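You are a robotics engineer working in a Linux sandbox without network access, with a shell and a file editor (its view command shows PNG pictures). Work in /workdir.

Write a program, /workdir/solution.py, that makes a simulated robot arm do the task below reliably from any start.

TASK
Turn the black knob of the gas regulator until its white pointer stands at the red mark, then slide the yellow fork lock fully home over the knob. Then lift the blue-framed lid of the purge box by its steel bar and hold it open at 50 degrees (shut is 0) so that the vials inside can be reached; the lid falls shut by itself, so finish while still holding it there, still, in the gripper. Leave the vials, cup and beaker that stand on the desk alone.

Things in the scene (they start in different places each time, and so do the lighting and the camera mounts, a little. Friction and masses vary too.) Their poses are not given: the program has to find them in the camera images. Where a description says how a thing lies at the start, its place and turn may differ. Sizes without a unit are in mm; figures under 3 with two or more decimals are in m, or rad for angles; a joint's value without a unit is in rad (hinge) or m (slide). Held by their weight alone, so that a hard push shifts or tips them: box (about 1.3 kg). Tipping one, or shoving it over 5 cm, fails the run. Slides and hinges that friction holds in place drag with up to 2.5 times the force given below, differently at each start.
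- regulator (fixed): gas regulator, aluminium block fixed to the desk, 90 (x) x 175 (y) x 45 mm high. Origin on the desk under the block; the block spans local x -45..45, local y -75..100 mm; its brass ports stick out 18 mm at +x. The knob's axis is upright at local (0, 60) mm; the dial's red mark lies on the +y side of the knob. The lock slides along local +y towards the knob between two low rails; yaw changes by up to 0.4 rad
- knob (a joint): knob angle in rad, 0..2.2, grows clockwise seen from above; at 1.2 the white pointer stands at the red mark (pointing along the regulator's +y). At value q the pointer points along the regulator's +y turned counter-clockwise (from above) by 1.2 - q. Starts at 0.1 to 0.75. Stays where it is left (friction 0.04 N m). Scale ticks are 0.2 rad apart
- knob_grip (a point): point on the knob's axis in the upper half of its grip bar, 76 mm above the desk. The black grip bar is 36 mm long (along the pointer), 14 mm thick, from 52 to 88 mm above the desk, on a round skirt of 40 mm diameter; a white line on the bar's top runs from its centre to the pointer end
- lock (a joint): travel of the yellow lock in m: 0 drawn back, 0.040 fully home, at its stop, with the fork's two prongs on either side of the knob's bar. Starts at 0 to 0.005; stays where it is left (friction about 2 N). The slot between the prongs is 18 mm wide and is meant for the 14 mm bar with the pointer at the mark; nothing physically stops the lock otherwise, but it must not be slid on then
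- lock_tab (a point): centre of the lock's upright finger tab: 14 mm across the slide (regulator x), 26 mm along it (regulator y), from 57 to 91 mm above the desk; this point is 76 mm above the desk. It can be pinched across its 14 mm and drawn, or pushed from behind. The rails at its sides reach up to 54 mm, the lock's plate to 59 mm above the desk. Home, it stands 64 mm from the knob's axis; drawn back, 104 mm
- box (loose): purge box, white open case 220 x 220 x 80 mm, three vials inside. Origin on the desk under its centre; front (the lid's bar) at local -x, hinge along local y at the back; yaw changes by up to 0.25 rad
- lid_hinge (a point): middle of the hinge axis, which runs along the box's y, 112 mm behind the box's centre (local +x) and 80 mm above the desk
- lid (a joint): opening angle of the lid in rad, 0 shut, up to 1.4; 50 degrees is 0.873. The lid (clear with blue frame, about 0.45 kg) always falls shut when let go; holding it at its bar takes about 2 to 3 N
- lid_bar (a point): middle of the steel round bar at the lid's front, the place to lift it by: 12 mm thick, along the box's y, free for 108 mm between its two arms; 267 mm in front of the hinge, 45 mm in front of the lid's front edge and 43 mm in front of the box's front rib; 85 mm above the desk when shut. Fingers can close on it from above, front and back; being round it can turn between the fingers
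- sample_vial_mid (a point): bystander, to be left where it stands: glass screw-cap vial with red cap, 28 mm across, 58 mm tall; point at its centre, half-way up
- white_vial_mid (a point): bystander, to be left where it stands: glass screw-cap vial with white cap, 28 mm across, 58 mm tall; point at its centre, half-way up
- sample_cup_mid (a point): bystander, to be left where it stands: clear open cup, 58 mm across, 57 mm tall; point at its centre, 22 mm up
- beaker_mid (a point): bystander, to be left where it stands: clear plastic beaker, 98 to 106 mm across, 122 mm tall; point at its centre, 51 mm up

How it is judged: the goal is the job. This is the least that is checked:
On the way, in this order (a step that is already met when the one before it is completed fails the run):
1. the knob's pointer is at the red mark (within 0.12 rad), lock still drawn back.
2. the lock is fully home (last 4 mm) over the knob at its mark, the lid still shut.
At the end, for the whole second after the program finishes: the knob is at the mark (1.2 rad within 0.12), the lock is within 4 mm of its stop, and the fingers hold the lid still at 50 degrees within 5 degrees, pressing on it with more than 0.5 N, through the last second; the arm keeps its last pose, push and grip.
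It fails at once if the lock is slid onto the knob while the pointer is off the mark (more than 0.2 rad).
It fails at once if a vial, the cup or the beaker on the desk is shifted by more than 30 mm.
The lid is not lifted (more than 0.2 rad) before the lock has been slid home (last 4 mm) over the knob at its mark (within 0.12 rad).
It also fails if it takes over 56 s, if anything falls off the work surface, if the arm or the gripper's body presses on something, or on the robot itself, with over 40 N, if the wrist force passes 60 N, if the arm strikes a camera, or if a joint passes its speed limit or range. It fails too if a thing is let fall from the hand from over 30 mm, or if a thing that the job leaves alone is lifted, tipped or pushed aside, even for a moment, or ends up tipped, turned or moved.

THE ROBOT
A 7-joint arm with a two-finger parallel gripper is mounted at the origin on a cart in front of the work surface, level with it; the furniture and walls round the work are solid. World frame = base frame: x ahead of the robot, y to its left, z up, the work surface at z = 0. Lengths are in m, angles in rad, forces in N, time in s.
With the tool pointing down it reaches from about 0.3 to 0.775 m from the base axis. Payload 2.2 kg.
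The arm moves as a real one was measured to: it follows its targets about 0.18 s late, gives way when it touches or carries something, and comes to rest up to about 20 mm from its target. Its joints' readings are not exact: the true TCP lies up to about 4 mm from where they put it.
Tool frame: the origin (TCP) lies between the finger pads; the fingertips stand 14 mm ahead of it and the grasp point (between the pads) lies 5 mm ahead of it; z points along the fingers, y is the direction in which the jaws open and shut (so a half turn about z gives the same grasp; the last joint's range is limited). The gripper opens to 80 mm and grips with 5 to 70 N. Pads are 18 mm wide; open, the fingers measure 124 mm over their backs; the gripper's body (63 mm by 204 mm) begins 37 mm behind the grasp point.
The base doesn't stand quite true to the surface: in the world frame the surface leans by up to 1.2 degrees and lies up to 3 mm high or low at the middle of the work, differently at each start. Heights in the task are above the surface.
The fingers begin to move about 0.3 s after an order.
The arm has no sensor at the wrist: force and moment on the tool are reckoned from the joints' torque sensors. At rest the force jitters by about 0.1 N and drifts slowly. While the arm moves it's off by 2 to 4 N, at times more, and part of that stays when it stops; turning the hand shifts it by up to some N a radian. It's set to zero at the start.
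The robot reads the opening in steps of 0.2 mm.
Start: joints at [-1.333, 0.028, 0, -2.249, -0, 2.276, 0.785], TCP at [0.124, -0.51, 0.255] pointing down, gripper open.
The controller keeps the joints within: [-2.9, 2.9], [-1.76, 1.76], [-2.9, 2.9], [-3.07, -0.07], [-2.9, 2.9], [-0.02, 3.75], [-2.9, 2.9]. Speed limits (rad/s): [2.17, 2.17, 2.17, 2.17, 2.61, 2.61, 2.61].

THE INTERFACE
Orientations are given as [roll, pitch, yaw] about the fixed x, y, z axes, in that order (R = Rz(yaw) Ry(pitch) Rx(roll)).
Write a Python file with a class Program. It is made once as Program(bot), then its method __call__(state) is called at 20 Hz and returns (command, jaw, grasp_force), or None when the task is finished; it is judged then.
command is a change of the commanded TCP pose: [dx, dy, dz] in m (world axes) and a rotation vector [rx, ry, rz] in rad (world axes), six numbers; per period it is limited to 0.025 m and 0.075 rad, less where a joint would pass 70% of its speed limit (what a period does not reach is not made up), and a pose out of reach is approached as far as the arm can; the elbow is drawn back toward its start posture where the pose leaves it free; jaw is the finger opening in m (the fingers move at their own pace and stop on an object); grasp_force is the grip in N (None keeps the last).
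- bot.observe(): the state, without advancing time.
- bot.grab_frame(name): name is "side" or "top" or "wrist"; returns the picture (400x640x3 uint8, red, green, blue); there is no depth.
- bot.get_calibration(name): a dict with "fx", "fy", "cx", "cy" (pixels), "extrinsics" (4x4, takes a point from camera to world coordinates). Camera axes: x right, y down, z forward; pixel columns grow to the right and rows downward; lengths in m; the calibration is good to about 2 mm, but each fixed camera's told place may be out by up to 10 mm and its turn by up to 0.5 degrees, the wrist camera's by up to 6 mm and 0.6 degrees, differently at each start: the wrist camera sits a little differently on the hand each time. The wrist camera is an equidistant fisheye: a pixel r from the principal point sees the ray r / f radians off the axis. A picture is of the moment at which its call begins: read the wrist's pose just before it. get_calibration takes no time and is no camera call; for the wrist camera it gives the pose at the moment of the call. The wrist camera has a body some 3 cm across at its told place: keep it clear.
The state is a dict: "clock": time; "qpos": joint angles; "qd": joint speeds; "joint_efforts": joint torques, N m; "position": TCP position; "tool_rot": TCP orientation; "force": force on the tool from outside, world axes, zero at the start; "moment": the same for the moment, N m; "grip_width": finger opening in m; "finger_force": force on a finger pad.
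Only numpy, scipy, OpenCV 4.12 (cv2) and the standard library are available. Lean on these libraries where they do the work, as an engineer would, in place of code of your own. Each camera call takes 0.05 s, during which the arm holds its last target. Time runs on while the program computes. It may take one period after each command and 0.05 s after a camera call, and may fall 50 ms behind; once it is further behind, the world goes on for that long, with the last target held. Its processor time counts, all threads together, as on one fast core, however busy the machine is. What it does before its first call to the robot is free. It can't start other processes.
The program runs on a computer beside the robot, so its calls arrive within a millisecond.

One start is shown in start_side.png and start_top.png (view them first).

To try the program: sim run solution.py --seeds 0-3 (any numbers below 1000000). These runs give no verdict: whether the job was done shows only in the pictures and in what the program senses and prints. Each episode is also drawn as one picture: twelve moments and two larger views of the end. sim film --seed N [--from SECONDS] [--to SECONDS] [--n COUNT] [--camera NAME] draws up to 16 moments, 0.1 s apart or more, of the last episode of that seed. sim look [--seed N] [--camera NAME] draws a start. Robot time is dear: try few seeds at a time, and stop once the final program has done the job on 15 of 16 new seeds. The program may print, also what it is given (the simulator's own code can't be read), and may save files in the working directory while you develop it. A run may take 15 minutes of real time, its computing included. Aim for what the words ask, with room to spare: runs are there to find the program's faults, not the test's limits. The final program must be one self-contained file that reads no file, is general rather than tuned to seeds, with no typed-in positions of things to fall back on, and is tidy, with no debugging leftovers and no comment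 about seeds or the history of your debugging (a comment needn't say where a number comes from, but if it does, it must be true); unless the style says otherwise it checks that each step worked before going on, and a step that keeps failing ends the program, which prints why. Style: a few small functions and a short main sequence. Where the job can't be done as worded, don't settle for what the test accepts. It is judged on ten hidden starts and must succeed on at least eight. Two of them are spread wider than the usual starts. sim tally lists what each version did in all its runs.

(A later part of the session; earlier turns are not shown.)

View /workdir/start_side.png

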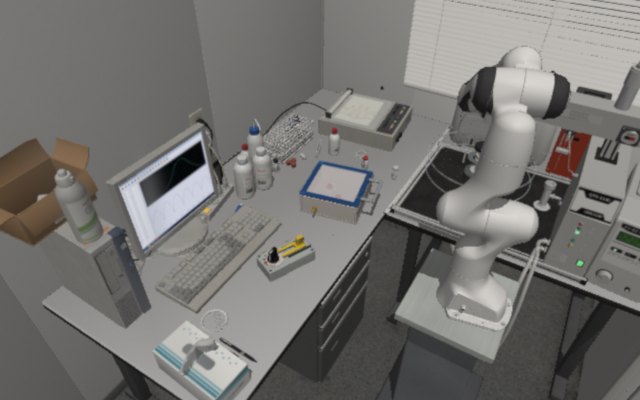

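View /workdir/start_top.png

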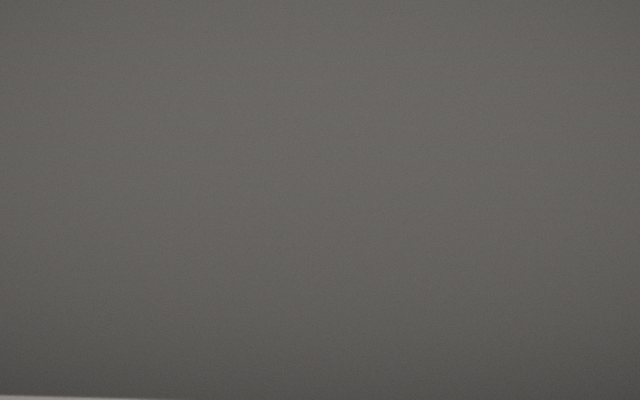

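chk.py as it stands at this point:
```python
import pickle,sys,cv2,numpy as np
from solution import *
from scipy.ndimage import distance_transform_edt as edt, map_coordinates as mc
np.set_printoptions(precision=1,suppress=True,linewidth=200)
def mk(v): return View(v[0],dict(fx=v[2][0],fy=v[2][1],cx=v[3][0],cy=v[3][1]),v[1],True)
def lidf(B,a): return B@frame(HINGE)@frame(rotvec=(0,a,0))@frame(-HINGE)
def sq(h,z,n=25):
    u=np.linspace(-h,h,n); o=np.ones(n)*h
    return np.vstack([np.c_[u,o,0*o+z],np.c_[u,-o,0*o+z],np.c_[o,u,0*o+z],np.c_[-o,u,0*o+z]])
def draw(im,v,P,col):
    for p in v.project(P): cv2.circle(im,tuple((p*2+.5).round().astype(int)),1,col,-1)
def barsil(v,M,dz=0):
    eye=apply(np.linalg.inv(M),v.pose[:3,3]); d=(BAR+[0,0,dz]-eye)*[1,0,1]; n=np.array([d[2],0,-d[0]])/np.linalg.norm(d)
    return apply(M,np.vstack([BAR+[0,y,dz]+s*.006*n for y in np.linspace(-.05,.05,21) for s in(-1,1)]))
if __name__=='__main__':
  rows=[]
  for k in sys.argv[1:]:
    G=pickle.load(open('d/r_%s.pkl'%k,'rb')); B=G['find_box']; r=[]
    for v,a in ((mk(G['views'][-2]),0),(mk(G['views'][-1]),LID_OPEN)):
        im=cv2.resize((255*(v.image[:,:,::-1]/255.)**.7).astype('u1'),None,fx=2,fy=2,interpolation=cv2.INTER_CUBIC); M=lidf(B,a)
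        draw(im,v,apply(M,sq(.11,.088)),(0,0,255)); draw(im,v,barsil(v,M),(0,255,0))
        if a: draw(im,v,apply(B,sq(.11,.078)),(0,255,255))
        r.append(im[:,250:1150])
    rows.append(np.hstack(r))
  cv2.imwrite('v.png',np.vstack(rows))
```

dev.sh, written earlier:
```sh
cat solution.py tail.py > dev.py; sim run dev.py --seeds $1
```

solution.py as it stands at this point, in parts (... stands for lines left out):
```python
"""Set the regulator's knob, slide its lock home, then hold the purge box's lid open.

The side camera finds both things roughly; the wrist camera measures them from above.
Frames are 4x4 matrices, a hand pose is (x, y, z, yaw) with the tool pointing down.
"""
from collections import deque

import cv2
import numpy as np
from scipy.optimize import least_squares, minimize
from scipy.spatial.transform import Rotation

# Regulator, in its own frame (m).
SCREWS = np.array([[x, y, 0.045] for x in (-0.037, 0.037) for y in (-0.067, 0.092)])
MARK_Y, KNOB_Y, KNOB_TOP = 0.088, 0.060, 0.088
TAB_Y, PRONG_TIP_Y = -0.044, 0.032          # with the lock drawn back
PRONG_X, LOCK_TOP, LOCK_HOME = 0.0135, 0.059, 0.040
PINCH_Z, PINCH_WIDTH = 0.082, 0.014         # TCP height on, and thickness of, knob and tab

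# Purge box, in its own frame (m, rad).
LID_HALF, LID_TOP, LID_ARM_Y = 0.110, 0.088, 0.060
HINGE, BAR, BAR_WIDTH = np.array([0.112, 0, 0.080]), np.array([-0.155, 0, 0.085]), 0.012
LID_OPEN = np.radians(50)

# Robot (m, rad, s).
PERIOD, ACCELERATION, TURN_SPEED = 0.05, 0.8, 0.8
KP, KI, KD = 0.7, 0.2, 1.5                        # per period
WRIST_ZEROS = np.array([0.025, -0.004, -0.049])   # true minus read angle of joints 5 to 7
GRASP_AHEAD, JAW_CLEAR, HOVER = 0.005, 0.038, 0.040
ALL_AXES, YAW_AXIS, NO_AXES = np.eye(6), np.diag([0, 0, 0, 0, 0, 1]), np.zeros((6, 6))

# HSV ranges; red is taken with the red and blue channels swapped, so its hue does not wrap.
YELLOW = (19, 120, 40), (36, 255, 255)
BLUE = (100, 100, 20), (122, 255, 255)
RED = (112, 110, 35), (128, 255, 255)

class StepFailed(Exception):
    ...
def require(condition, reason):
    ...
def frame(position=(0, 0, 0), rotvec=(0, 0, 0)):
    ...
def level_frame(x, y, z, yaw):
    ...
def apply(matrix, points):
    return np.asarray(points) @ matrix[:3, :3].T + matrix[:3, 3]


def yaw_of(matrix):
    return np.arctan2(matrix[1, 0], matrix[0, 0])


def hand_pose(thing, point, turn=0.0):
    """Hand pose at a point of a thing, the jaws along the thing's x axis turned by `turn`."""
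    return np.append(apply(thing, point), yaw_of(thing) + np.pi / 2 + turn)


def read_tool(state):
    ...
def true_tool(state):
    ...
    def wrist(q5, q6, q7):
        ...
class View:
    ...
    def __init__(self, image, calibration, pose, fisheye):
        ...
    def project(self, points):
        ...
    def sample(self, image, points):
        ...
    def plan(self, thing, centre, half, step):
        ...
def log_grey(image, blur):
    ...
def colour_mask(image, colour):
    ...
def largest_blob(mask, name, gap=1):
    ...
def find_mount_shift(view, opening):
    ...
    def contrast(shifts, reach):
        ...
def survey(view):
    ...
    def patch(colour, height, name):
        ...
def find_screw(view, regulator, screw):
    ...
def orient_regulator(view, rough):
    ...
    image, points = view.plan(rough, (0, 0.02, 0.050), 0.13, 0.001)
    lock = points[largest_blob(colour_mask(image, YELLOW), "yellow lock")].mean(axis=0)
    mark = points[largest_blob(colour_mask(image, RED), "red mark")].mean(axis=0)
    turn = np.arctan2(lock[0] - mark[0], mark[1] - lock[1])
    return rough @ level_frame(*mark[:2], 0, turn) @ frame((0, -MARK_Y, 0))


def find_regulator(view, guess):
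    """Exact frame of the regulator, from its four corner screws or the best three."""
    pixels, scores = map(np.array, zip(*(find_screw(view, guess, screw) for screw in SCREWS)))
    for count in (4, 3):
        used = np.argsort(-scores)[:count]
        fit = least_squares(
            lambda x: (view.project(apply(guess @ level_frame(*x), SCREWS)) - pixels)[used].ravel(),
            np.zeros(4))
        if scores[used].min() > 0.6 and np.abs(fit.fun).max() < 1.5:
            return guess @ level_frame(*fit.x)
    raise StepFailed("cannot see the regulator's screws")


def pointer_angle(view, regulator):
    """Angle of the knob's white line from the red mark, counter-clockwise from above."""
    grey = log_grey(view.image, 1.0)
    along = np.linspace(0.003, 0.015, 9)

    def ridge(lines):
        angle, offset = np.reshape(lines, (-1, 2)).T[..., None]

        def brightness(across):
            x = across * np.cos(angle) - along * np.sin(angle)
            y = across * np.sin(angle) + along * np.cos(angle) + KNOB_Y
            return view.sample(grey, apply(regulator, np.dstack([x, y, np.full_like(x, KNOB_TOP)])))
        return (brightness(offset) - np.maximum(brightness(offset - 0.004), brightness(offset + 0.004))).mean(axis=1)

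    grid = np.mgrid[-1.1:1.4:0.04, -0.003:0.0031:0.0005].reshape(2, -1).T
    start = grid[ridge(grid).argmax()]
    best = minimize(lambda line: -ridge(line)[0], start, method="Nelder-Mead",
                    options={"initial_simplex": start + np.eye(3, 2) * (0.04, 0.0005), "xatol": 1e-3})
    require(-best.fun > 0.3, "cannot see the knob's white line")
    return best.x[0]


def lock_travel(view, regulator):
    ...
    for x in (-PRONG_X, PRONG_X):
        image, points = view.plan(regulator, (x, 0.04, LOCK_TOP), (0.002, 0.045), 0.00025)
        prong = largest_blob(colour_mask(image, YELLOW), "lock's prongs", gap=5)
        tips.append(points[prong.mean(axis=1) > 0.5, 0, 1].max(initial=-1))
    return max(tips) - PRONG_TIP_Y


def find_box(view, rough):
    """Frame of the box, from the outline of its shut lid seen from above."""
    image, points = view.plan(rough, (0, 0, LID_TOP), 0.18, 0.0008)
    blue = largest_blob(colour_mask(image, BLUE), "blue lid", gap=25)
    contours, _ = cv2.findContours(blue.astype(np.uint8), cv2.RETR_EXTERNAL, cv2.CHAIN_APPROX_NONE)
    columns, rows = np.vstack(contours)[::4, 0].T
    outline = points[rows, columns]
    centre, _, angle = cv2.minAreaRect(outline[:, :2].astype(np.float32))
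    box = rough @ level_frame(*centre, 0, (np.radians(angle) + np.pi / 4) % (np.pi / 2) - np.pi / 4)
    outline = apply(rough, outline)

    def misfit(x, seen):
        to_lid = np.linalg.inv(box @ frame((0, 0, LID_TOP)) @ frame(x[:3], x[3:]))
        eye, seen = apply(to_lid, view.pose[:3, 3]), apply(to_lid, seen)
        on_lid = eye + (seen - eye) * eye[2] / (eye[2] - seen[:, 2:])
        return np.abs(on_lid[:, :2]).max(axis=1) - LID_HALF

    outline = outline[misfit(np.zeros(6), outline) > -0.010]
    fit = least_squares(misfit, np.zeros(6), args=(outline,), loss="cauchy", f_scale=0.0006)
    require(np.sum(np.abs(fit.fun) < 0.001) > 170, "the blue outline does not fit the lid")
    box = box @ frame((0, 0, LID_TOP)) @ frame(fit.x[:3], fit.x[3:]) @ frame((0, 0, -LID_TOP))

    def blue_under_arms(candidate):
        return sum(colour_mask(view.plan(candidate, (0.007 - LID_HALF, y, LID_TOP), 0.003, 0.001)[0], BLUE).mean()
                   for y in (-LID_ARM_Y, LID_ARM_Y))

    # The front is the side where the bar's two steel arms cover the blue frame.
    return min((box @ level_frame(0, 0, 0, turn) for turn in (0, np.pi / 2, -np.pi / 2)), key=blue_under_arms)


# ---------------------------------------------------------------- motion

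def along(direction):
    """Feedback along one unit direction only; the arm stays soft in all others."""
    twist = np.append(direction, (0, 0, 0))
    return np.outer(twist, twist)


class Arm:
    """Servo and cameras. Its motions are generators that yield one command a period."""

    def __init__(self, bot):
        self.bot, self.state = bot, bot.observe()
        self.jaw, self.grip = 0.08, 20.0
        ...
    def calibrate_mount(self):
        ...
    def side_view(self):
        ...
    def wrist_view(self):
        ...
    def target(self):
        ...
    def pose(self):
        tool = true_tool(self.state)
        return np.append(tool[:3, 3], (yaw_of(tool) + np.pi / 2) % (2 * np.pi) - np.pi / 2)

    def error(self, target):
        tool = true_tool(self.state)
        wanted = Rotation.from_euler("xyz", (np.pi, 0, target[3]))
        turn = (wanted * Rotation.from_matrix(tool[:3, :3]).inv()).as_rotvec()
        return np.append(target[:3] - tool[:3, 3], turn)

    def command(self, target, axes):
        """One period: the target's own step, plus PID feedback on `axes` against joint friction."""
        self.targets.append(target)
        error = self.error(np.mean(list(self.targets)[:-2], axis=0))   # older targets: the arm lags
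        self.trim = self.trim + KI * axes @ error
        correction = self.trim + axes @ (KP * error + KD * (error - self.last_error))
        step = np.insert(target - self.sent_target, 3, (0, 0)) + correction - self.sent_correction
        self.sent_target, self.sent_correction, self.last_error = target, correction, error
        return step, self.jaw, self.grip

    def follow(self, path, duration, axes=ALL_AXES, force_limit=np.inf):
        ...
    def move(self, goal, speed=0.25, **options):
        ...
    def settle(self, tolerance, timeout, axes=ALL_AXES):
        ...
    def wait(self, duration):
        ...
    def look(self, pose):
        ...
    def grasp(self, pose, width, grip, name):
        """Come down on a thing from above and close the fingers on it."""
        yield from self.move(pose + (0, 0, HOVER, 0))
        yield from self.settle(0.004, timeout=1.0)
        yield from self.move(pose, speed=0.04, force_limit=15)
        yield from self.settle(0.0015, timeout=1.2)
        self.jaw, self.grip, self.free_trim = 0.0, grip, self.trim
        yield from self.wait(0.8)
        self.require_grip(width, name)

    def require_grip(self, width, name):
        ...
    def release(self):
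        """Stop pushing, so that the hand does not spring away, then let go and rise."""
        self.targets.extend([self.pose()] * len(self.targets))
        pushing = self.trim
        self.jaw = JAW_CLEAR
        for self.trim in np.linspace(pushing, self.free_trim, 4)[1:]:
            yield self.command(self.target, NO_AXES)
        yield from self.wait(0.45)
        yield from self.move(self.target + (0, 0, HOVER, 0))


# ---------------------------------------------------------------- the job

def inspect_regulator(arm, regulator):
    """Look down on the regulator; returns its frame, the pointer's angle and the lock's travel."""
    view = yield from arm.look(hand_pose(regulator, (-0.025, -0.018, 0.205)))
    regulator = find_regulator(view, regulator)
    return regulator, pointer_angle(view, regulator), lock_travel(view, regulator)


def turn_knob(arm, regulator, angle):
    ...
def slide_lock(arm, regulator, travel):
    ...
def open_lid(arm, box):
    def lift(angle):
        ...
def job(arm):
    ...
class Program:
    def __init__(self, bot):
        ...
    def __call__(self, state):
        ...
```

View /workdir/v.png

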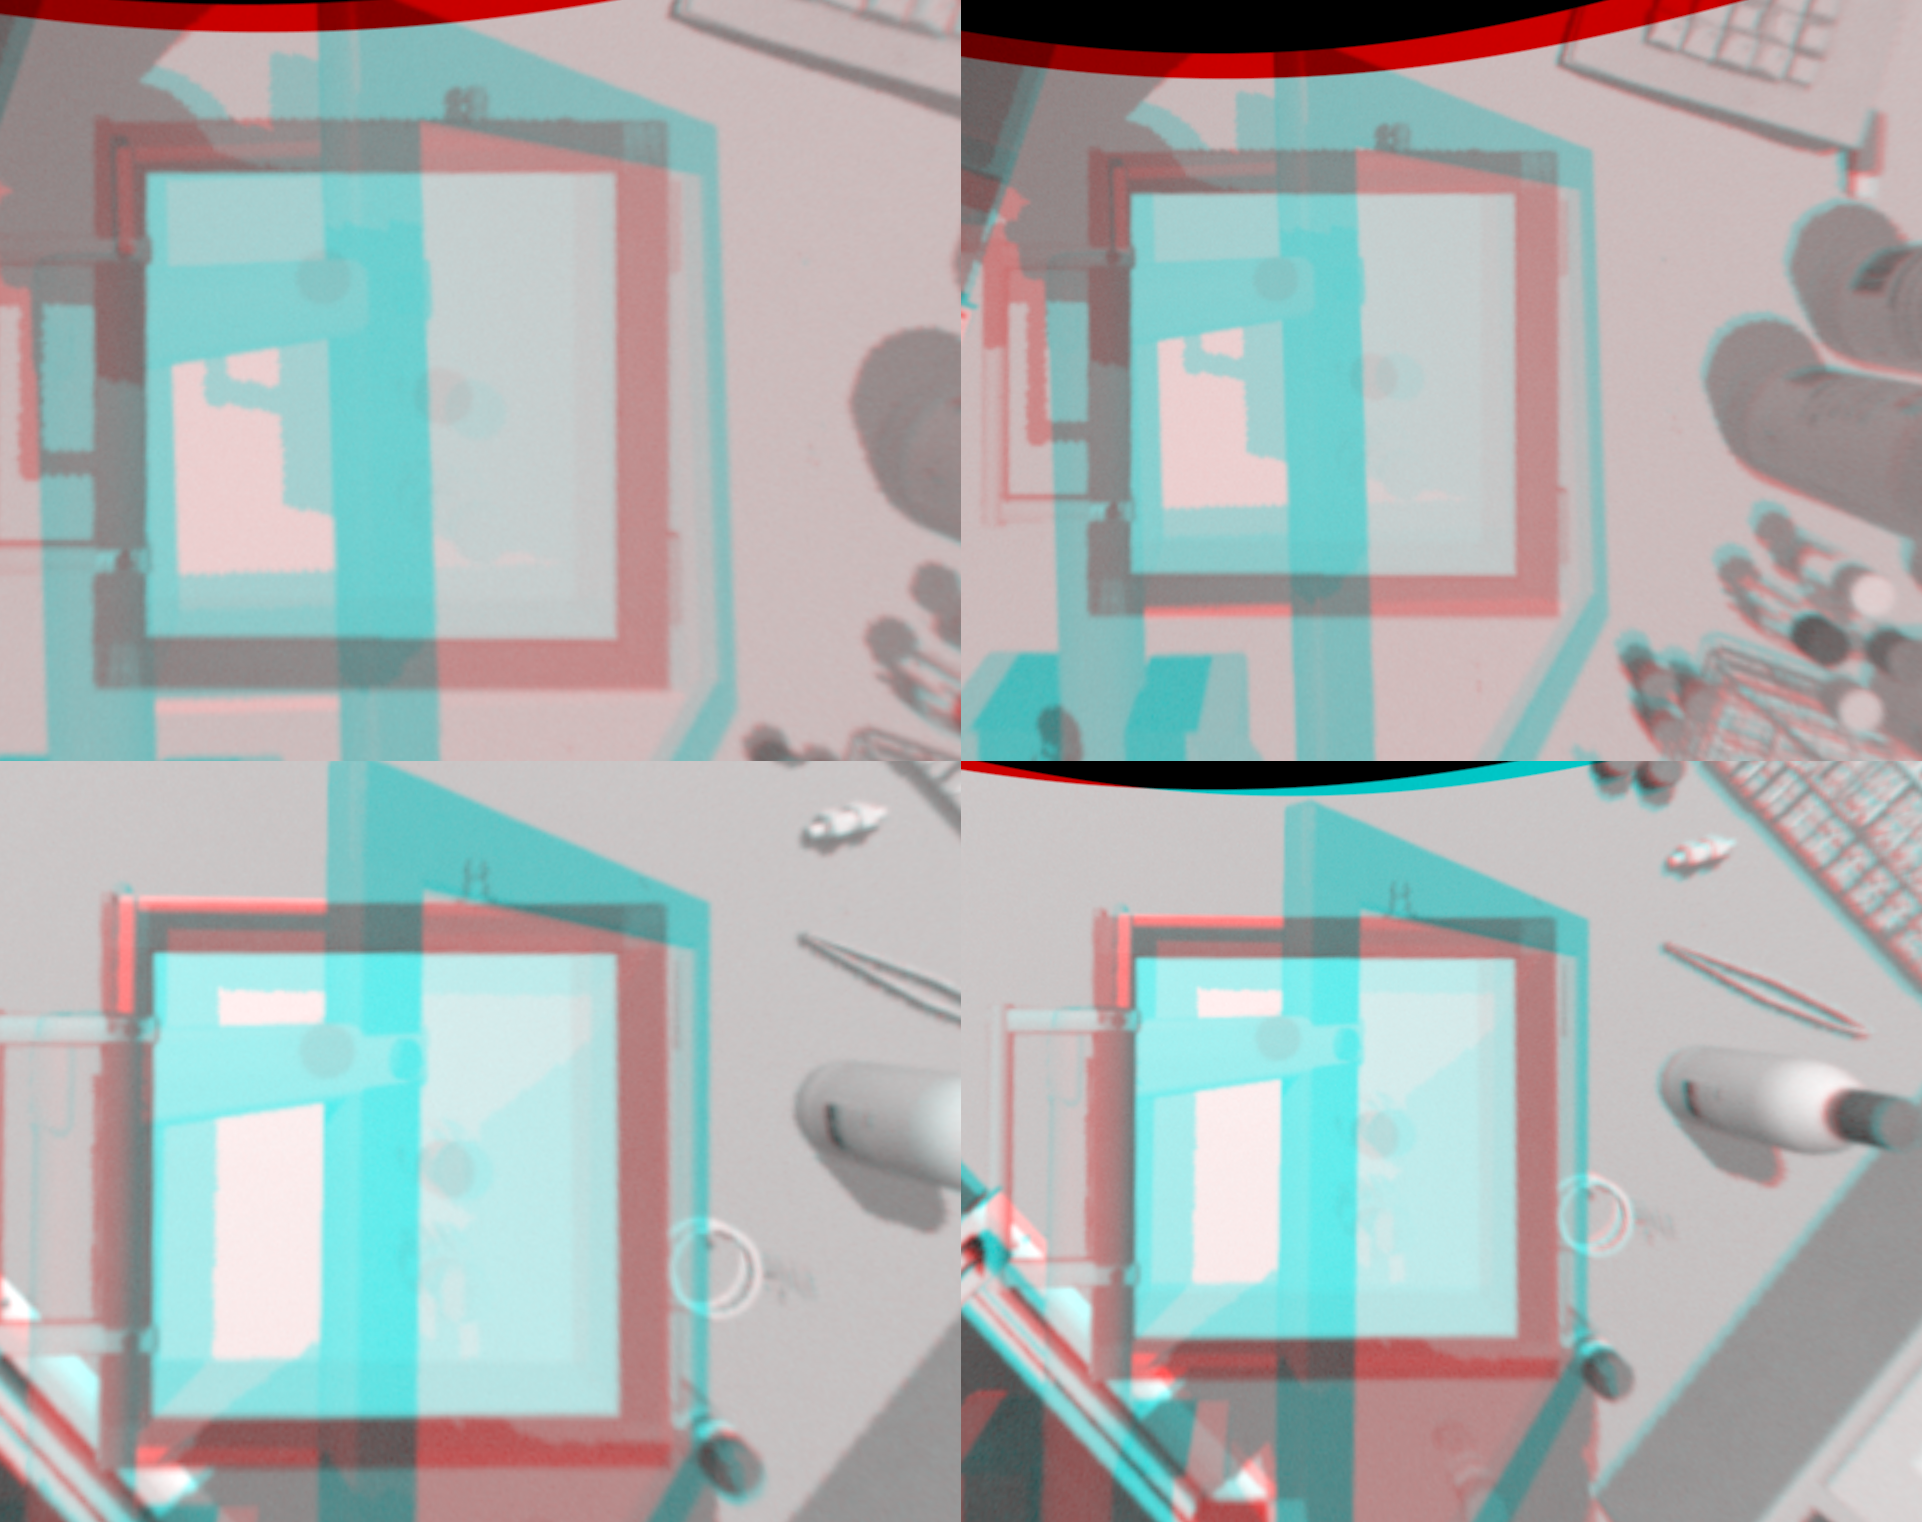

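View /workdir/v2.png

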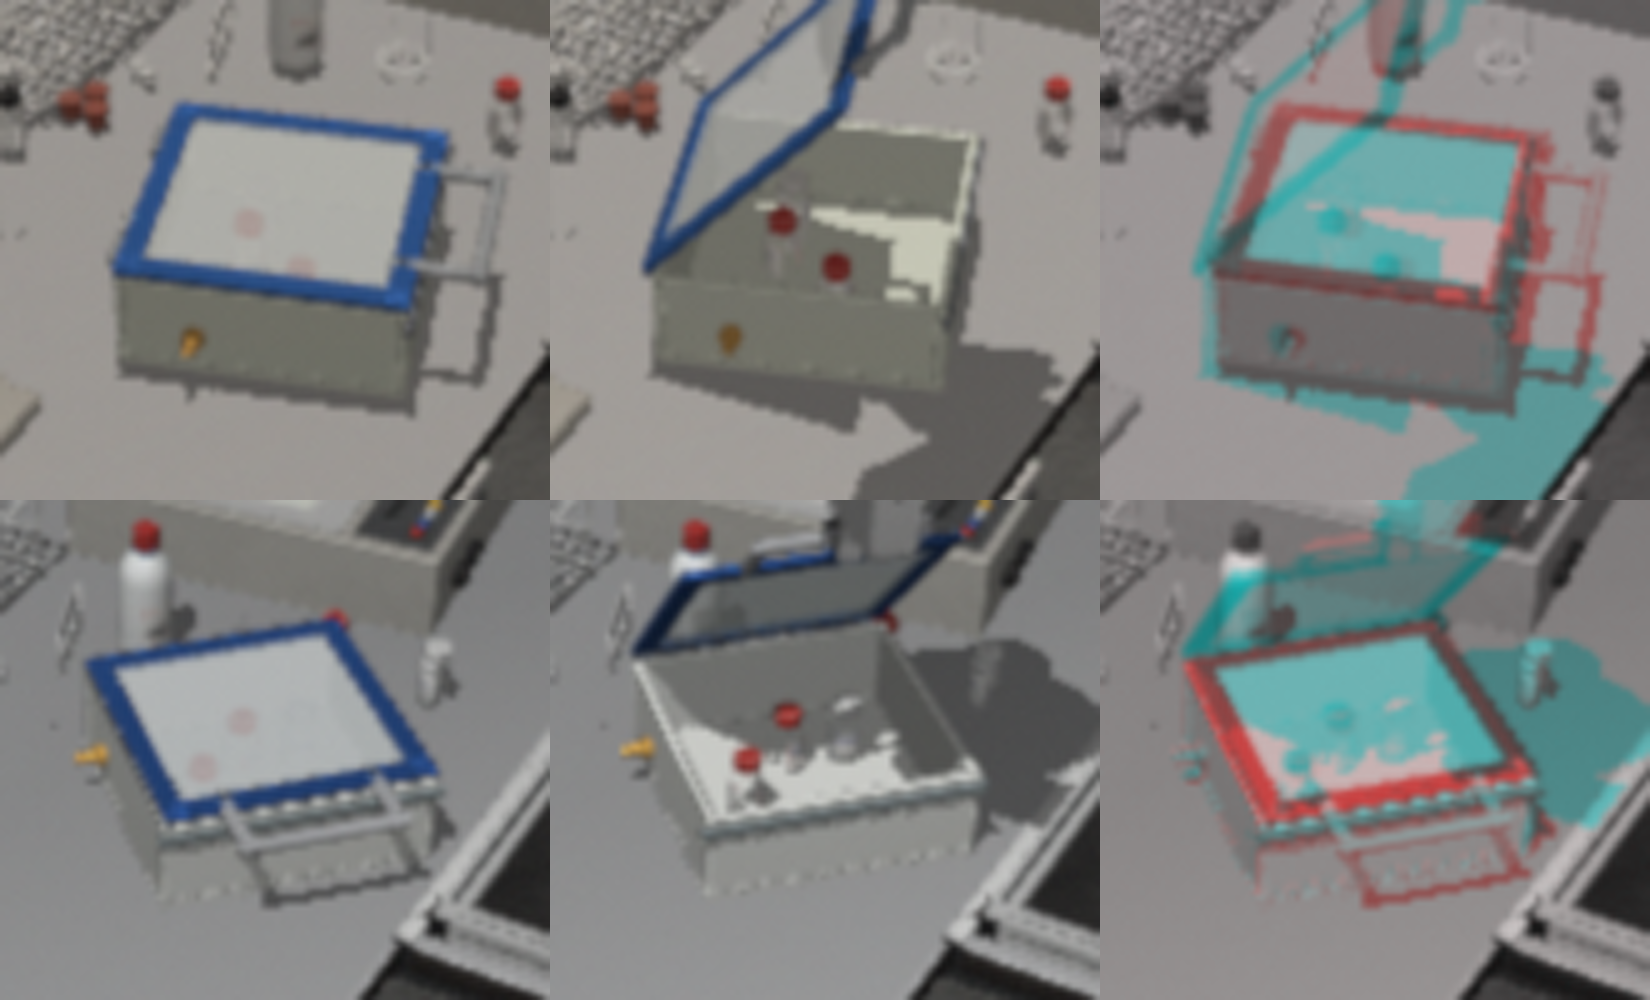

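```bash
cd /workdir; python3 - <<'E'
s=open('solution.py').read()
s=s.replace('''    blue = largest_blob(colour_mask(image, BLUE), "blue lid", gap=25)
''','''    near = np.ones((7, 7), np.uint8)
    blueness = cv2.GaussianBlur(image[..., 2].astype(np.float32) - image[..., 0], (0, 0), 1)
    half_blue = blueness > (cv2.dilate(blueness, near) + cv2.erode(blueness, near)) / 2
    blue = colour_mask(image, BLUE)
    blue = largest_blob(cv2.erode(blue, near) | cv2.dilate(blue, near) * half_blue, "blue lid", gap=25)
''')
s=s.replace("max(axis=1) - LID_HALF\n","max(axis=1) + 0.0004 - LID_HALF\n")
s=s.replace('''        return (brightness(offset) - np.maximum(brightness(offset - 0.004), brightness(offset + 0.004))).mean(axis=1)
''','''        left, right = (brightness(offset + side * 0.0008) - brightness(offset + side * 0.0025) for side in (-1, 1))
        return (left + right).mean(axis=1) / 2
''')
open('s2.py','w').write(s)
E
cat > off2.py <<'E'
import pickle,glob,time,numpy as np,importlib,sys
S=importlib.import_module(sys.argv[1]); globals().update({k:v for k,v in vars(S).items() if k[0]!='_'})
np.set_printoptions(precision=4,suppress=True,linewidth=200)
def p4(M): return np.r_[M[:3,3],yaw_of(M)]
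def mk(v): return View(v[0],dict(fx=v[2][0],fy=v[2][1],cx=v[3][0],cy=v[3][1]),v[1],True)
for f in sorted(glob.glob('d/p2*')):
    fr,log=pickle.load(open(f,'rb')); print(f)
    a,b=survey(View(fr[0][1],fr[0][2],fr[0][2]['extrinsics'],False))
    im,c,st=fr[1][1:];H=np.linalg.inv(read_tool(st))@c['extrinsics']; H=frame(find_mount_shift(View(im,c,H,True),st['grip_width']))@H
    R=None;A=[]
    for t,im,c,st in fr[2:14]:
        v=View(im,c,true_tool(st)@H,True)
        if t=='box': B=find_box(v,b); print(t,p4(B),B[:2,2],apply(B,BAR))
        else: R=find_regulator(v,orient_regulator(v,a) if R is None else R); A.append(pointer_angle(v,R))
    print(np.array(A),np.std(A))
for f in sorted(glob.glob('d/r_*'))[:2]:
    G=pickle.load(open(f,'rb')); B=find_box(mk(G['views'][-2]),level_frame(*G['find_box'][:2,3],0,yaw_of(G['find_box']))); print(f,p4(B),B[:2,2],apply(B,BAR),np.array([pointer_angle(mk(v),find_regulator(mk(v),G['find_regulator'])) for v in G['views'][:4]]))
E
python3 off2.py solution; python3 off2.py s2
```

```text
d/p2_0.453_0.214.pkl
box [ 0.5825 -0.1768 -0.0024  0.1661] [ 0.0128 -0.0001] [ 0.4307 -0.2025  0.0845]
box [ 0.5834 -0.1784 -0.0007  0.1655] [ 0.0143 -0.005 ] [ 0.4318 -0.2043  0.0863]
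box [ 0.5844 -0.1785 -0.0007  0.167 ] [ 0.0072 -0.0022] [ 0.4321 -0.2044  0.0853]
box [ 0.5837 -0.1777 -0.0011  0.1641] [0.0083 0.0122] [ 0.4315 -0.2019  0.0854]
[0.6622 0.6671 0.6797 0.644  0.6971 0.6571 0.652  0.6367] 0.01821895353361206
d/p2_0.495_0.260.pkl
box [ 0.5442 -0.3358 -0.0081 -0.7562] [-0.0129  0.0091] [ 0.4304 -0.2287  0.0745]
box [ 0.5462 -0.3349 -0.0082 -0.7617] [-0.0234 -0.0087] [ 0.4321 -0.2287  0.0751]
box [ 0.5461 -0.3349 -0.0076 -0.7633] [-0.0117 -0.0047] [ 0.4331 -0.2282  0.0766]
box [ 0.5451 -0.3353 -0.0078 -0.7664] [-0.0076 -0.0007] [ 0.4328 -0.2279  0.0765]
[0.9338 0.9352 0.9291 0.8998 0.9237 0.9309 0.9422 0.9309] 0.011845454478312787
d/p2_0.555_0.283.pkl
box [ 0.5847 -0.1949 -0.0071 -0.5054] [-0.0124  0.011 ] [ 0.448  -0.1189  0.0753]
box [ 0.5863 -0.1978 -0.0078 -0.5128] [-0.0239  0.0065] [ 0.4492 -0.1212  0.0735]
box [ 0.5875 -0.1975 -0.008  -0.51  ] [-0.0327  0.007 ] [ 0.4495 -0.1213  0.072 ]
box [ 0.5846 -0.1963 -0.0064 -0.5089] [-0.006   0.0104] [ 0.4488 -0.1199  0.0769]
[0.9468 0.9525 1.0046 0.9614 0.965  0.9101 0.9797 0.9551] 0.02536330103552748
d/r_-0.0784.pkl [ 0.5769 -0.1982 -0.0075  0.3338] [0.0271 0.006 ] [ 0.4329 -0.2485  0.0817] [ 0.7585  0.793  -0.0007 -0.022 ]
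d/r_-0.0954.pkl [ 0.5454 -0.3354 -0.0081 -0.7588] [-0.0252 -0.0192] [ 0.4308 -0.2304  0.0761] [ 0.9224  0.9348 -0.0301 -0.0285]
d/p2_0.453_0.214.pkl
box [ 0.5822 -0.1769 -0.0001  0.1642] [0.0149 0.0017] [ 0.4306 -0.2021  0.0872]
box [ 0.5834 -0.1778  0.0017  0.1674] [ 0.0092 -0.008 ] [ 0.4313 -0.2043  0.0879]
box [ 0.5839 -0.1783  0.001   0.165 ] [ 0.0082 -0.0001] [ 0.4317 -0.2038  0.0873]
box [ 0.5835 -0.178   0.0014  0.1629] [0.0059 0.0082] [ 0.4311 -0.2025  0.0875]
[0.6685 0.6727 0.6689 0.6575 0.6667 0.6859 0.6718 0.6628] 0.007774387967013322
d/p2_0.495_0.260.pkl
box [ 0.5441 -0.3354 -0.0062 -0.7568] [-0.0106  0.0003] [ 0.4305 -0.229   0.0776]
box [ 0.5461 -0.3345 -0.0063 -0.7615] [-0.0227 -0.0093] [ 0.432  -0.2284  0.0771]
box [ 0.5458 -0.3346 -0.0061 -0.7633] [-0.0138 -0.0043] [ 0.4326 -0.2278  0.0778]
box [ 0.5449 -0.3354 -0.006  -0.7667] [-0.0074  0.0014] [ 0.4326 -0.2278  0.078 ]
[0.9281 0.9383 0.9291 0.931  0.9319 0.9277 0.9163 0.9254] 0.005842084689435501
d/p2_0.555_0.283.pkl
box [ 0.5848 -0.1947 -0.0052 -0.5047] [-0.018   0.0062] [ 0.4477 -0.1192  0.0769]
box [ 0.5858 -0.1976 -0.0054 -0.5123] [-0.0225  0.0072] [ 0.4488 -0.121   0.076 ]
box [ 0.5864 -0.1975 -0.006  -0.5122] [-0.0264  0.0087] [ 0.4491 -0.1208  0.0748]
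box [ 0.5845 -0.1965 -0.0047 -0.5089] [-0.007   0.0058] [ 0.4485 -0.1205  0.0789]
[0.9669 0.9808 0.9854 0.9501 0.9721 0.9867 0.9744 0.9675] 0.011181047911416653
d/r_-0.0784.pkl [ 0.5765 -0.1972 -0.0019  0.3352] [ 0.0177 -0.0065] [ 0.4316 -0.2487  0.0853] [ 0.7467  0.7735 -0.0204 -0.0148]
d/r_-0.0954.pkl [ 0.5455 -0.3352 -0.0056 -0.7604] [-0.0243 -0.0108] [ 0.4312 -0.2293  0.0778] [ 0.9408  0.9267  0.     -0.0046]
```

```bash
cd /workdir; cat > bk.py <<'E'
from chk import *
import glob
T=[]
for f in sorted(glob.glob('d/start*')):
    d=pickle.load(open(f,'rb')); v=View(*d['side'],d['side'][1]['extrinsics'],False)
    im=v.plan(np.eye(4),(.52,.42,0),(.22,.3),.001)[0][::-1,:,::-1].copy()
    for y in range(0,600,100): cv2.putText(im,'%.2f'%(.72-y/1e3),(0,y+4),0,.4,(0,0,255))
    T.append(im)
cv2.imwrite('v.png',np.vstack([np.hstack(T[:4]),np.hstack(T[4:])]))
E
python3 bk.py
```

View /workdir/v.png

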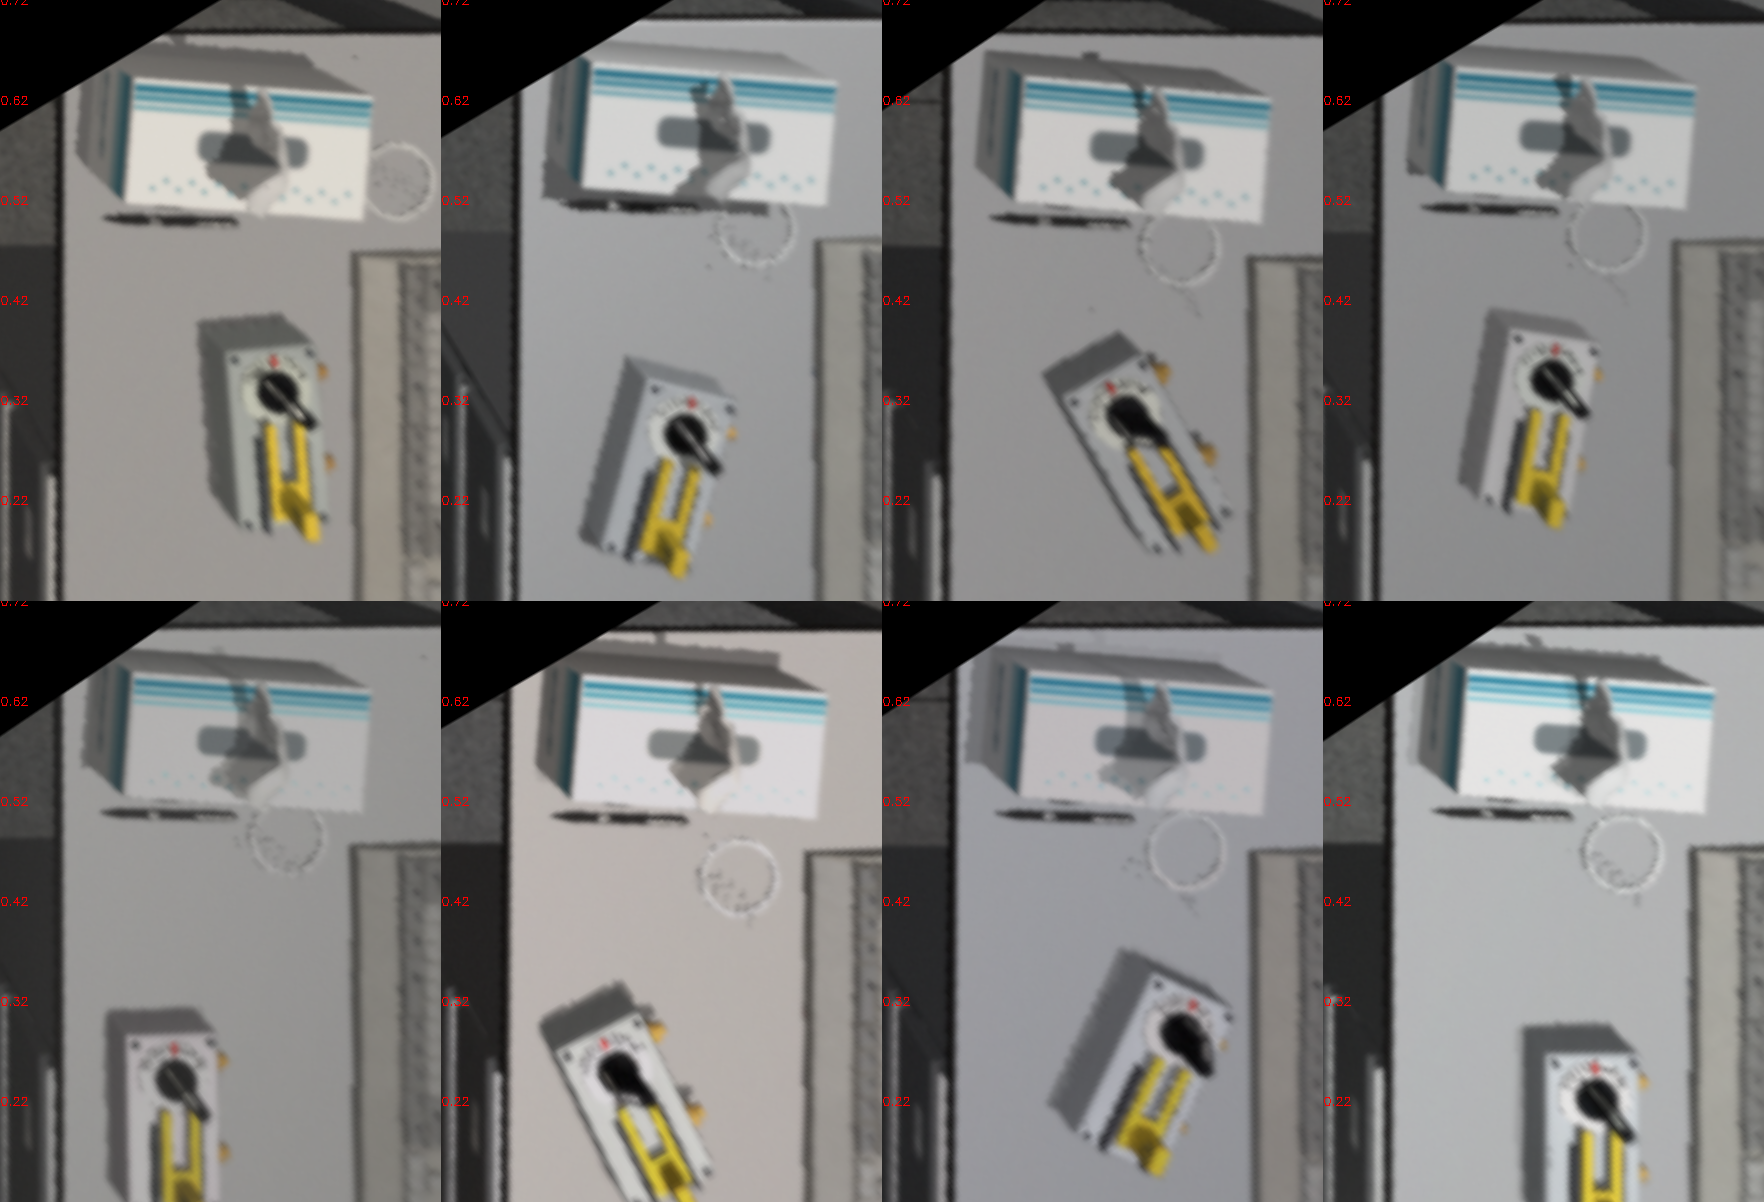

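```bash
cd /workdir; python3 - <<'E'
s=open('s2.py').read()
def rep(a,b):
    global s
    assert s.count(a)==1,(a,s.count(a)); s=s.replace(a,b)
rep('Frames are 4x4 matrices, a hand pose is (x, y, z, yaw) with the tool pointing down.','''Frames are 4x4 matrices. A hand pose is (x, y, z, yaw, lean): the tool points down,
and the lean raises the +y end of the gripper's body.''')
rep('''PINCH_Z, PINCH_WIDTH = 0.082, 0.014         # TCP height on, and thickness of, knob and tab
''','''PINCH_Z, PINCH_WIDTH = 0.088, 0.014         # TCP height on, and thickness of, knob and tab
KNOB_LEAN = 0.1                             # lifts the gripper's far end above the beaker's rim
KNOB_TOLERANCE, LOCK_TOLERANCE = 0.05, 0.002
''')
rep("GRASP_AHEAD, JAW_CLEAR, HOVER = 0.005, 0.038, 0.040\n","GRASP_AHEAD, JAW_CLEAR = 0.005, 0.038\nHOVER = np.array([0, 0, 0.035, 0, 0])\n")
rep("ALL_AXES, YAW_AXIS, NO_AXES = np.eye(6), np.diag([0, 0, 0, 0, 0, 1]), np.zeros((6, 6))","ALL_AXES, NO_AXES = np.eye(6), np.zeros((6, 6))\nPOSITION_AXES, YAW_AXIS = np.diag([1, 1, 1, 0, 0, 0]), np.diag([0, 0, 0, 0, 0, 1])")
rep("point, turn=0.0):","point, turn=0.0, lean=0.0):")
rep('''yaw_of(thing) + np.pi / 2 + turn)
''','''(yaw_of(thing) + np.pi / 2 + turn, lean))


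def tool_frame(pose):
    return frame(pose[:3], Rotation.from_euler("xyz", (np.pi - pose[4], 0, pose[3])).as_rotvec())


def twist(start, goal):
    """Shift and rotation vector, in world axes, from one frame to another."""
    turn = Rotation.from_matrix(goal[:3, :3] @ start[:3, :3].T).as_rotvec()
    return np.append(goal[:3, 3] - start[:3, 3], turn)
''')
a=s.index("    def ridge(lines)"); b=s.index("    return best.x[0]")
s=s[:a]+'''    def edges(lines):
        """Contrast at the left and right edge of each line (angle, sideways offset)."""
        angle, offset = np.reshape(lines, (-1, 2)).T[..., None]

        def brightness(across):
            x = across * np.cos(angle) - radii * np.sin(angle)
            y = across * np.sin(angle) + radii * np.cos(angle) + KNOB_Y
            points = np.dstack([x, y, np.full_like(x, KNOB_TOP)])
            return view.sample(grey, apply(regulator, points)).mean(axis=1)
        return np.array([brightness(offset + side * 0.0008) - brightness(offset + side * 0.0025)
                         for side in (-1, 1)])

    grid = np.mgrid[-1.1:1.4:0.04, -0.003:0.0031:0.0005].reshape(2, -1).T
    start = grid[edges(grid).min(axis=0).argmax()]
    best = minimize(lambda line: -edges(line).mean(), start, method="Nelder-Mead",
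                    options={"initial_simplex": start + np.eye(3, 2) * (0.04, 0.0005), "xatol": 1e-3})
    require(edges(best.x).min() > 0.2, "cannot see the knob's white line")
'''+s[b:]
rep("along = np.linspace(0.003, 0.015, 9)","radii = np.linspace(0.003, 0.016, 14)")
a=s.index("def find_box"); b=s.index("    centre, _, angle = cv2.minAreaRect(outline")
s=s[:a]+'''def lid_outline(view, rough):
    """Points of `rough`, at the lid's height, where the blue has faded half-way."""
    image, points = view.plan(rough, (0, 0, LID_TOP), 0.18, 0.0008)
    near = np.ones((7, 7), np.uint8)
    blueness = cv2.GaussianBlur(image[..., 2].astype(np.float32) - image[..., 0], (0, 0), 1)
    half_blue = blueness > (cv2.dilate(blueness, near) + cv2.erode(blueness, near)) / 2
    blue = colour_mask(image, BLUE)
    blue = largest_blob(cv2.erode(blue, near) | cv2.dilate(blue, near) * half_blue, "blue lid", gap=25)
    contours, _ = cv2.findContours(blue.astype(np.uint8), cv2.RETR_EXTERNAL, cv2.CHAIN_APPROX_NONE)
    columns, rows = np.vstack(contours)[::4, 0].T
    return points[rows, columns]


def find_box(view, rough):
    """Frame of the box, from the outline of its shut lid seen from above."""
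    outline = lid_outline(view, rough)
'''+s[b:]
rep("+ 0.0004 - LID_HALF\n","- (LID_HALF - 0.0004)   # a contour runs half a pixel inside\n")
rep('''def along(direction):
    """Feedback along one unit direction only; the arm stays soft in all others."""
    twist = np.append(direction, (0, 0, 0))
    return np.outer(twist, twist)


''','')
rep('''        return np.append(tool[:3, 3], (yaw_of(tool) + np.pi / 2) % (2 * np.pi) - np.pi / 2)
''','''        yaw = (yaw_of(tool) + np.pi / 2) % (2 * np.pi) - np.pi / 2
        return np.append(tool[:3, 3], (yaw, np.arcsin(tool[2, 1])))
''')
a=s.index("        tool = true_tool(self.state)\n        wanted"); b=s.index("\n    def command")
s=s[:a]+"        return twist(true_tool(self.state), tool_frame(target))\n"+s[b:]
rep("np.insert(target - self.sent_target, 3, (0, 0)) +","twist(tool_frame(self.sent_target), tool_frame(target)) +")
rep("pose + (0, 0, HOVER, 0)","pose + HOVER"); rep("self.target + (0, 0, HOVER, 0)","self.target + HOVER")
rep('''        pushing = self.trim
        self.jaw = JAW_CLEAR
        for self.trim in np.linspace(pushing, self.free_trim, 4)[1:]:
''','''        self.jaw = JAW_CLEAR
        for trim in np.linspace(self.trim, self.free_trim, 4)[1:]:
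            self.trim = trim
''')
a=s.index("def inspect_regulator"); b=s.index("class Program")
s=s[:a]+'''def approach_regulator(arm, rough):
    view = yield from arm.look(hand_pose(rough, (-0.025, 0, 0.26)))
    return orient_regulator(view, rough)


def inspect_regulator(arm, regulator):
    """Look down on the regulator; returns its frame, the pointer's angle and the lock's travel."""
    view = yield from arm.look(hand_pose(regulator, (-0.025, -0.018, 0.205)))
    regulator = find_regulator(view, regulator)
    return regulator, pointer_angle(view, regulator), lock_travel(view, regulator)


def set_knob(arm, regulator):
    regulator, angle, _ = yield from inspect_regulator(arm, regulator)
    if abs(angle) > KNOB_TOLERANCE:
        knob = (0, KNOB_Y, PINCH_Z)
        yield from arm.grasp(hand_pose(regulator, knob, angle, KNOB_LEAN), PINCH_WIDTH, 25, "knob")
        yield from arm.move(hand_pose(regulator, knob, 0, KNOB_LEAN), axes=YAW_AXIS, force_limit=30)
        yield from arm.settle(0.001, timeout=1.2, axes=YAW_AXIS)
        yield from arm.release()
        regulator, angle, _ = yield from inspect_regulator(arm, regulator)
    require(abs(angle) <= KNOB_TOLERANCE, f"the pointer is {angle:.2f} rad off the mark")
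    return regulator


def close_lock(arm, regulator):
    regulator, angle, travel = yield from inspect_regulator(arm, regulator)
    if travel < LOCK_HOME - LOCK_TOLERANCE and abs(angle) < 2 * KNOB_TOLERANCE:
        slide = np.append(regulator[:3, 1], (0, 0, 0))
        along_slide = np.outer(slide, slide)
        tab, past_stop = (hand_pose(regulator, (0, TAB_Y + y, PINCH_Z)) for y in (travel, LOCK_HOME + 0.003))
        yield from arm.grasp(tab, PINCH_WIDTH, 20, "lock's tab")
        yield from arm.move(past_stop, speed=0.03, axes=along_slide, force_limit=30)
        yield from arm.settle(0.0005, timeout=0.7, axes=along_slide)
        yield from arm.release()
        regulator, angle, travel = yield from inspect_regulator(arm, regulator)
    require(abs(angle) < 2 * KNOB_TOLERANCE, f"the pointer has moved {angle:.2f} rad off the mark")
    require(travel >= LOCK_HOME - LOCK_TOLERANCE, f"the lock stands at {travel * 1000:.1f} mm")


def grasp_bar(arm, rough):
    view = yield from arm.look(hand_pose(rough, (-0.055, -0.03, 0.33)))
    box = find_box(view, rough)
    yield from arm.grasp(hand_pose(box, BAR + (0, 0, GRASP_AHEAD)), BAR_WIDTH, 20, "lid's bar")
    return box


def lift_lid(arm, box):
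    """Carry the bar round the hinge with the hand upright; the bar turns between the pads."""
    start, lever = arm.target, BAR - HINGE

    def arc(share):
        shift = Rotation.from_euler("y", share * LID_OPEN).apply(lever) - lever
        return start + np.append(box[:3, :3] @ shift, (0, 0))

    yield from arm.follow(arc, duration=4.0, axes=POSITION_AXES, force_limit=25)
    yield from arm.settle(0.003, timeout=1.0, axes=POSITION_AXES)
    yield from arm.wait(1.5)
    arm.require_grip(BAR_WIDTH, "lid's bar")
    off = np.degrees(np.linalg.norm(arm.error(arm.target)[:3]) / np.linalg.norm(lever))
    require(off < 2.5, f"the lid is {off:.1f} degrees off its opening angle")


def retry(step, arm, thing):
    """Run a step up to three times, letting go and rising after a failure."""
    for _ in range(2):
        try:
            return (yield from step(arm, thing))
        except StepFailed as reason:
            print(f"Trying again: {reason}")
        yield from arm.release()
    return (yield from step(arm, thing))


def job(arm):
    regulator, box = survey(arm.side_view())
    arm.calibrate_mount()
    arm.jaw = JAW_CLEAR
    yield from arm.move(SWING_POSE)
    regulator = yield from retry(approach_regulator, arm, regulator)
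    regulator = yield from retry(set_knob, arm, regulator)
    yield from retry(close_lock, arm, regulator)
    box = yield from retry(grasp_bar, arm, box)
    yield from lift_lid(arm, box)


'''+s[b:]
rep("HOVER = np","SWING_POSE = np.array([0.36, -0.36, 0.32, -0.3, 0])   # keeps the first move high and clear of the base\nHOVER = np")
open('solution.py','w').write(s)
E
python3 off2.py solution | grep -v ^box; sh dev.sh 1,3,6 2>&1 || sh dev.sh 3
```

```text
d/p2_0.453_0.214.pkl
[0.6577 0.6686 0.6652 0.6613 0.6755 0.6658 0.6561 0.6524] 0.006978483891010543
d/p2_0.495_0.260.pkl
[0.9256 0.9215 0.9173 0.9168 0.9152 0.9239 0.9395 0.934 ] 0.008099692530283868
d/p2_0.555_0.283.pkl
[0.9607 0.9755 0.9659 0.9483 0.9629 0.9892 0.9609 0.9674] 0.011195822699878207
d/r_-0.0784.pkl [ 0.5765 -0.1972 -0.0019  0.3352] [ 0.0177 -0.0065] [ 0.4316 -0.2487  0.0853] [ 0.7426  0.7644 -0.0202 -0.0352]
d/r_-0.0954.pkl [ 0.5455 -0.3352 -0.0056 -0.7604] [-0.0243 -0.0108] [ 0.4312 -0.2293  0.0778] [ 0.9351  0.9178 -0.0086  0.0006]
seed 1: ran (33.05 s)
  peaks (forces smoothed over 0.04 s; joint_speed as a share of its limit): {'wrist_N': 10.82, 'joint_speed': 0.45}
  printed:
    0.00 find_mount_shift [0.0024 0.0033 0.0014]
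    5.30 find_regulator [ 0.5587  0.3007 -0.0004  0.0887  0.      0.    ]
    5.30 pointer_angle 0.7548
    5.30 lock_travel 0.0018
    12.00 find_regulator [ 0.5586  0.3003 -0.0003  0.0885  0.      0.    ]
    12.00 pointer_angle -0.0124
    12.00 lock_travel 0.002
    12.30 find_regulator [ 0.5588  0.3001 -0.0007  0.0877  0.      0.    ]
    12.30 pointer_angle 0.0068
    12.30 lock_travel 0.002
    19.60 find_regulator [ 0.5588  0.3001 -0.0007  0.0885  0.      0.    ]
    19.60 pointer_angle 0.0002
    19.60 lock_travel 0.04
    22.05 find_box [ 0.5764 -0.197  -0.0021  0.3353  0.0188 -0.0096]
    end 31.65 key -0.0784 w 0.011349999999999999 qd 0.0024040900539180274
seed 3: ran (33.1 s, 0.05 s of it while the program computed)
  peaks (forces smoothed over 0.04 s; joint_speed as a share of its limit): {'wrist_N': 10.54, 'joint_speed': 0.46}
  printed:
    0.00 find_mount_shift [-0.0005 -0.0011  0.003 ]
    5.35 find_regulator [ 0.5402  0.2878 -0.0018  0.5157  0.      0.    ]
    5.35 pointer_angle 0.979
    5.35 lock_travel 0.0038
    12.60 find_regulator [ 0.5404  0.2875 -0.002   0.5161  0.      0.    ]
    12.60 pointer_angle 0.007
    12.60 lock_travel 0.004
    12.90 find_regulator [ 0.5404  0.2874 -0.0025  0.5171  0.      0.    ]
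    12.90 pointer_angle 0.01
    12.90 lock_travel 0.004
    20.05 find_regulator [ 0.5404  0.2873 -0.0022  0.5164  0.      0.    ]
    20.05 pointer_angle -0.0049
    20.05 lock_travel 0.04
    22.25 find_box [ 0.5848 -0.1957 -0.005  -0.5078 -0.0247 -0.0168]
    end 31.7 key -0.1382 w 0.011349999999999999 qd 0.005386300702081236
seed 6: ran (32.76 s, 0.06 s of it while the program computed)
  peaks (forces smoothed over 0.04 s; joint_speed as a share of its limit): {'wrist_N': 12.36, 'joint_speed': 0.54}
  printed:
    0.00 find_mount_shift [-0.0001 -0.0027  0.0048]
    5.31 find_regulator [ 0.5347  0.2634  0.0036 -0.4385  0.      0.    ]
    5.31 pointer_angle 0.4708
    5.31 lock_travel 0.0013
    11.81 find_regulator [ 0.5346  0.2633  0.0032 -0.4372  0.      0.    ]
    11.81 pointer_angle 0.019
    11.81 lock_travel 0.001
    12.11 find_regulator [ 0.5348  0.2633  0.0037 -0.4373  0.      0.    ]
    12.11 pointer_angle -0.0096
    12.11 lock_travel 0.001
    19.76 find_regulator [ 0.5347  0.2632  0.0033 -0.436   0.      0.    ]
    19.76 pointer_angle -0.0129
    19.76 lock_travel 0.04
    21.86 find_box [ 0.5552 -0.1095 -0.0004  0.4383  0.0131 -0.0176]
    end 31.3583 key -0.0974 w 0.011349999999999999 qd 0.0024536755793809328
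seed 1 drawn, picture: /workdir/pics/film_19_1.png
seed 3 drawn, picture: /workdir/pics/film_19_3.png
seed 6 drawn, picture: /workdir/pics/film_19_6.png
3 run
```

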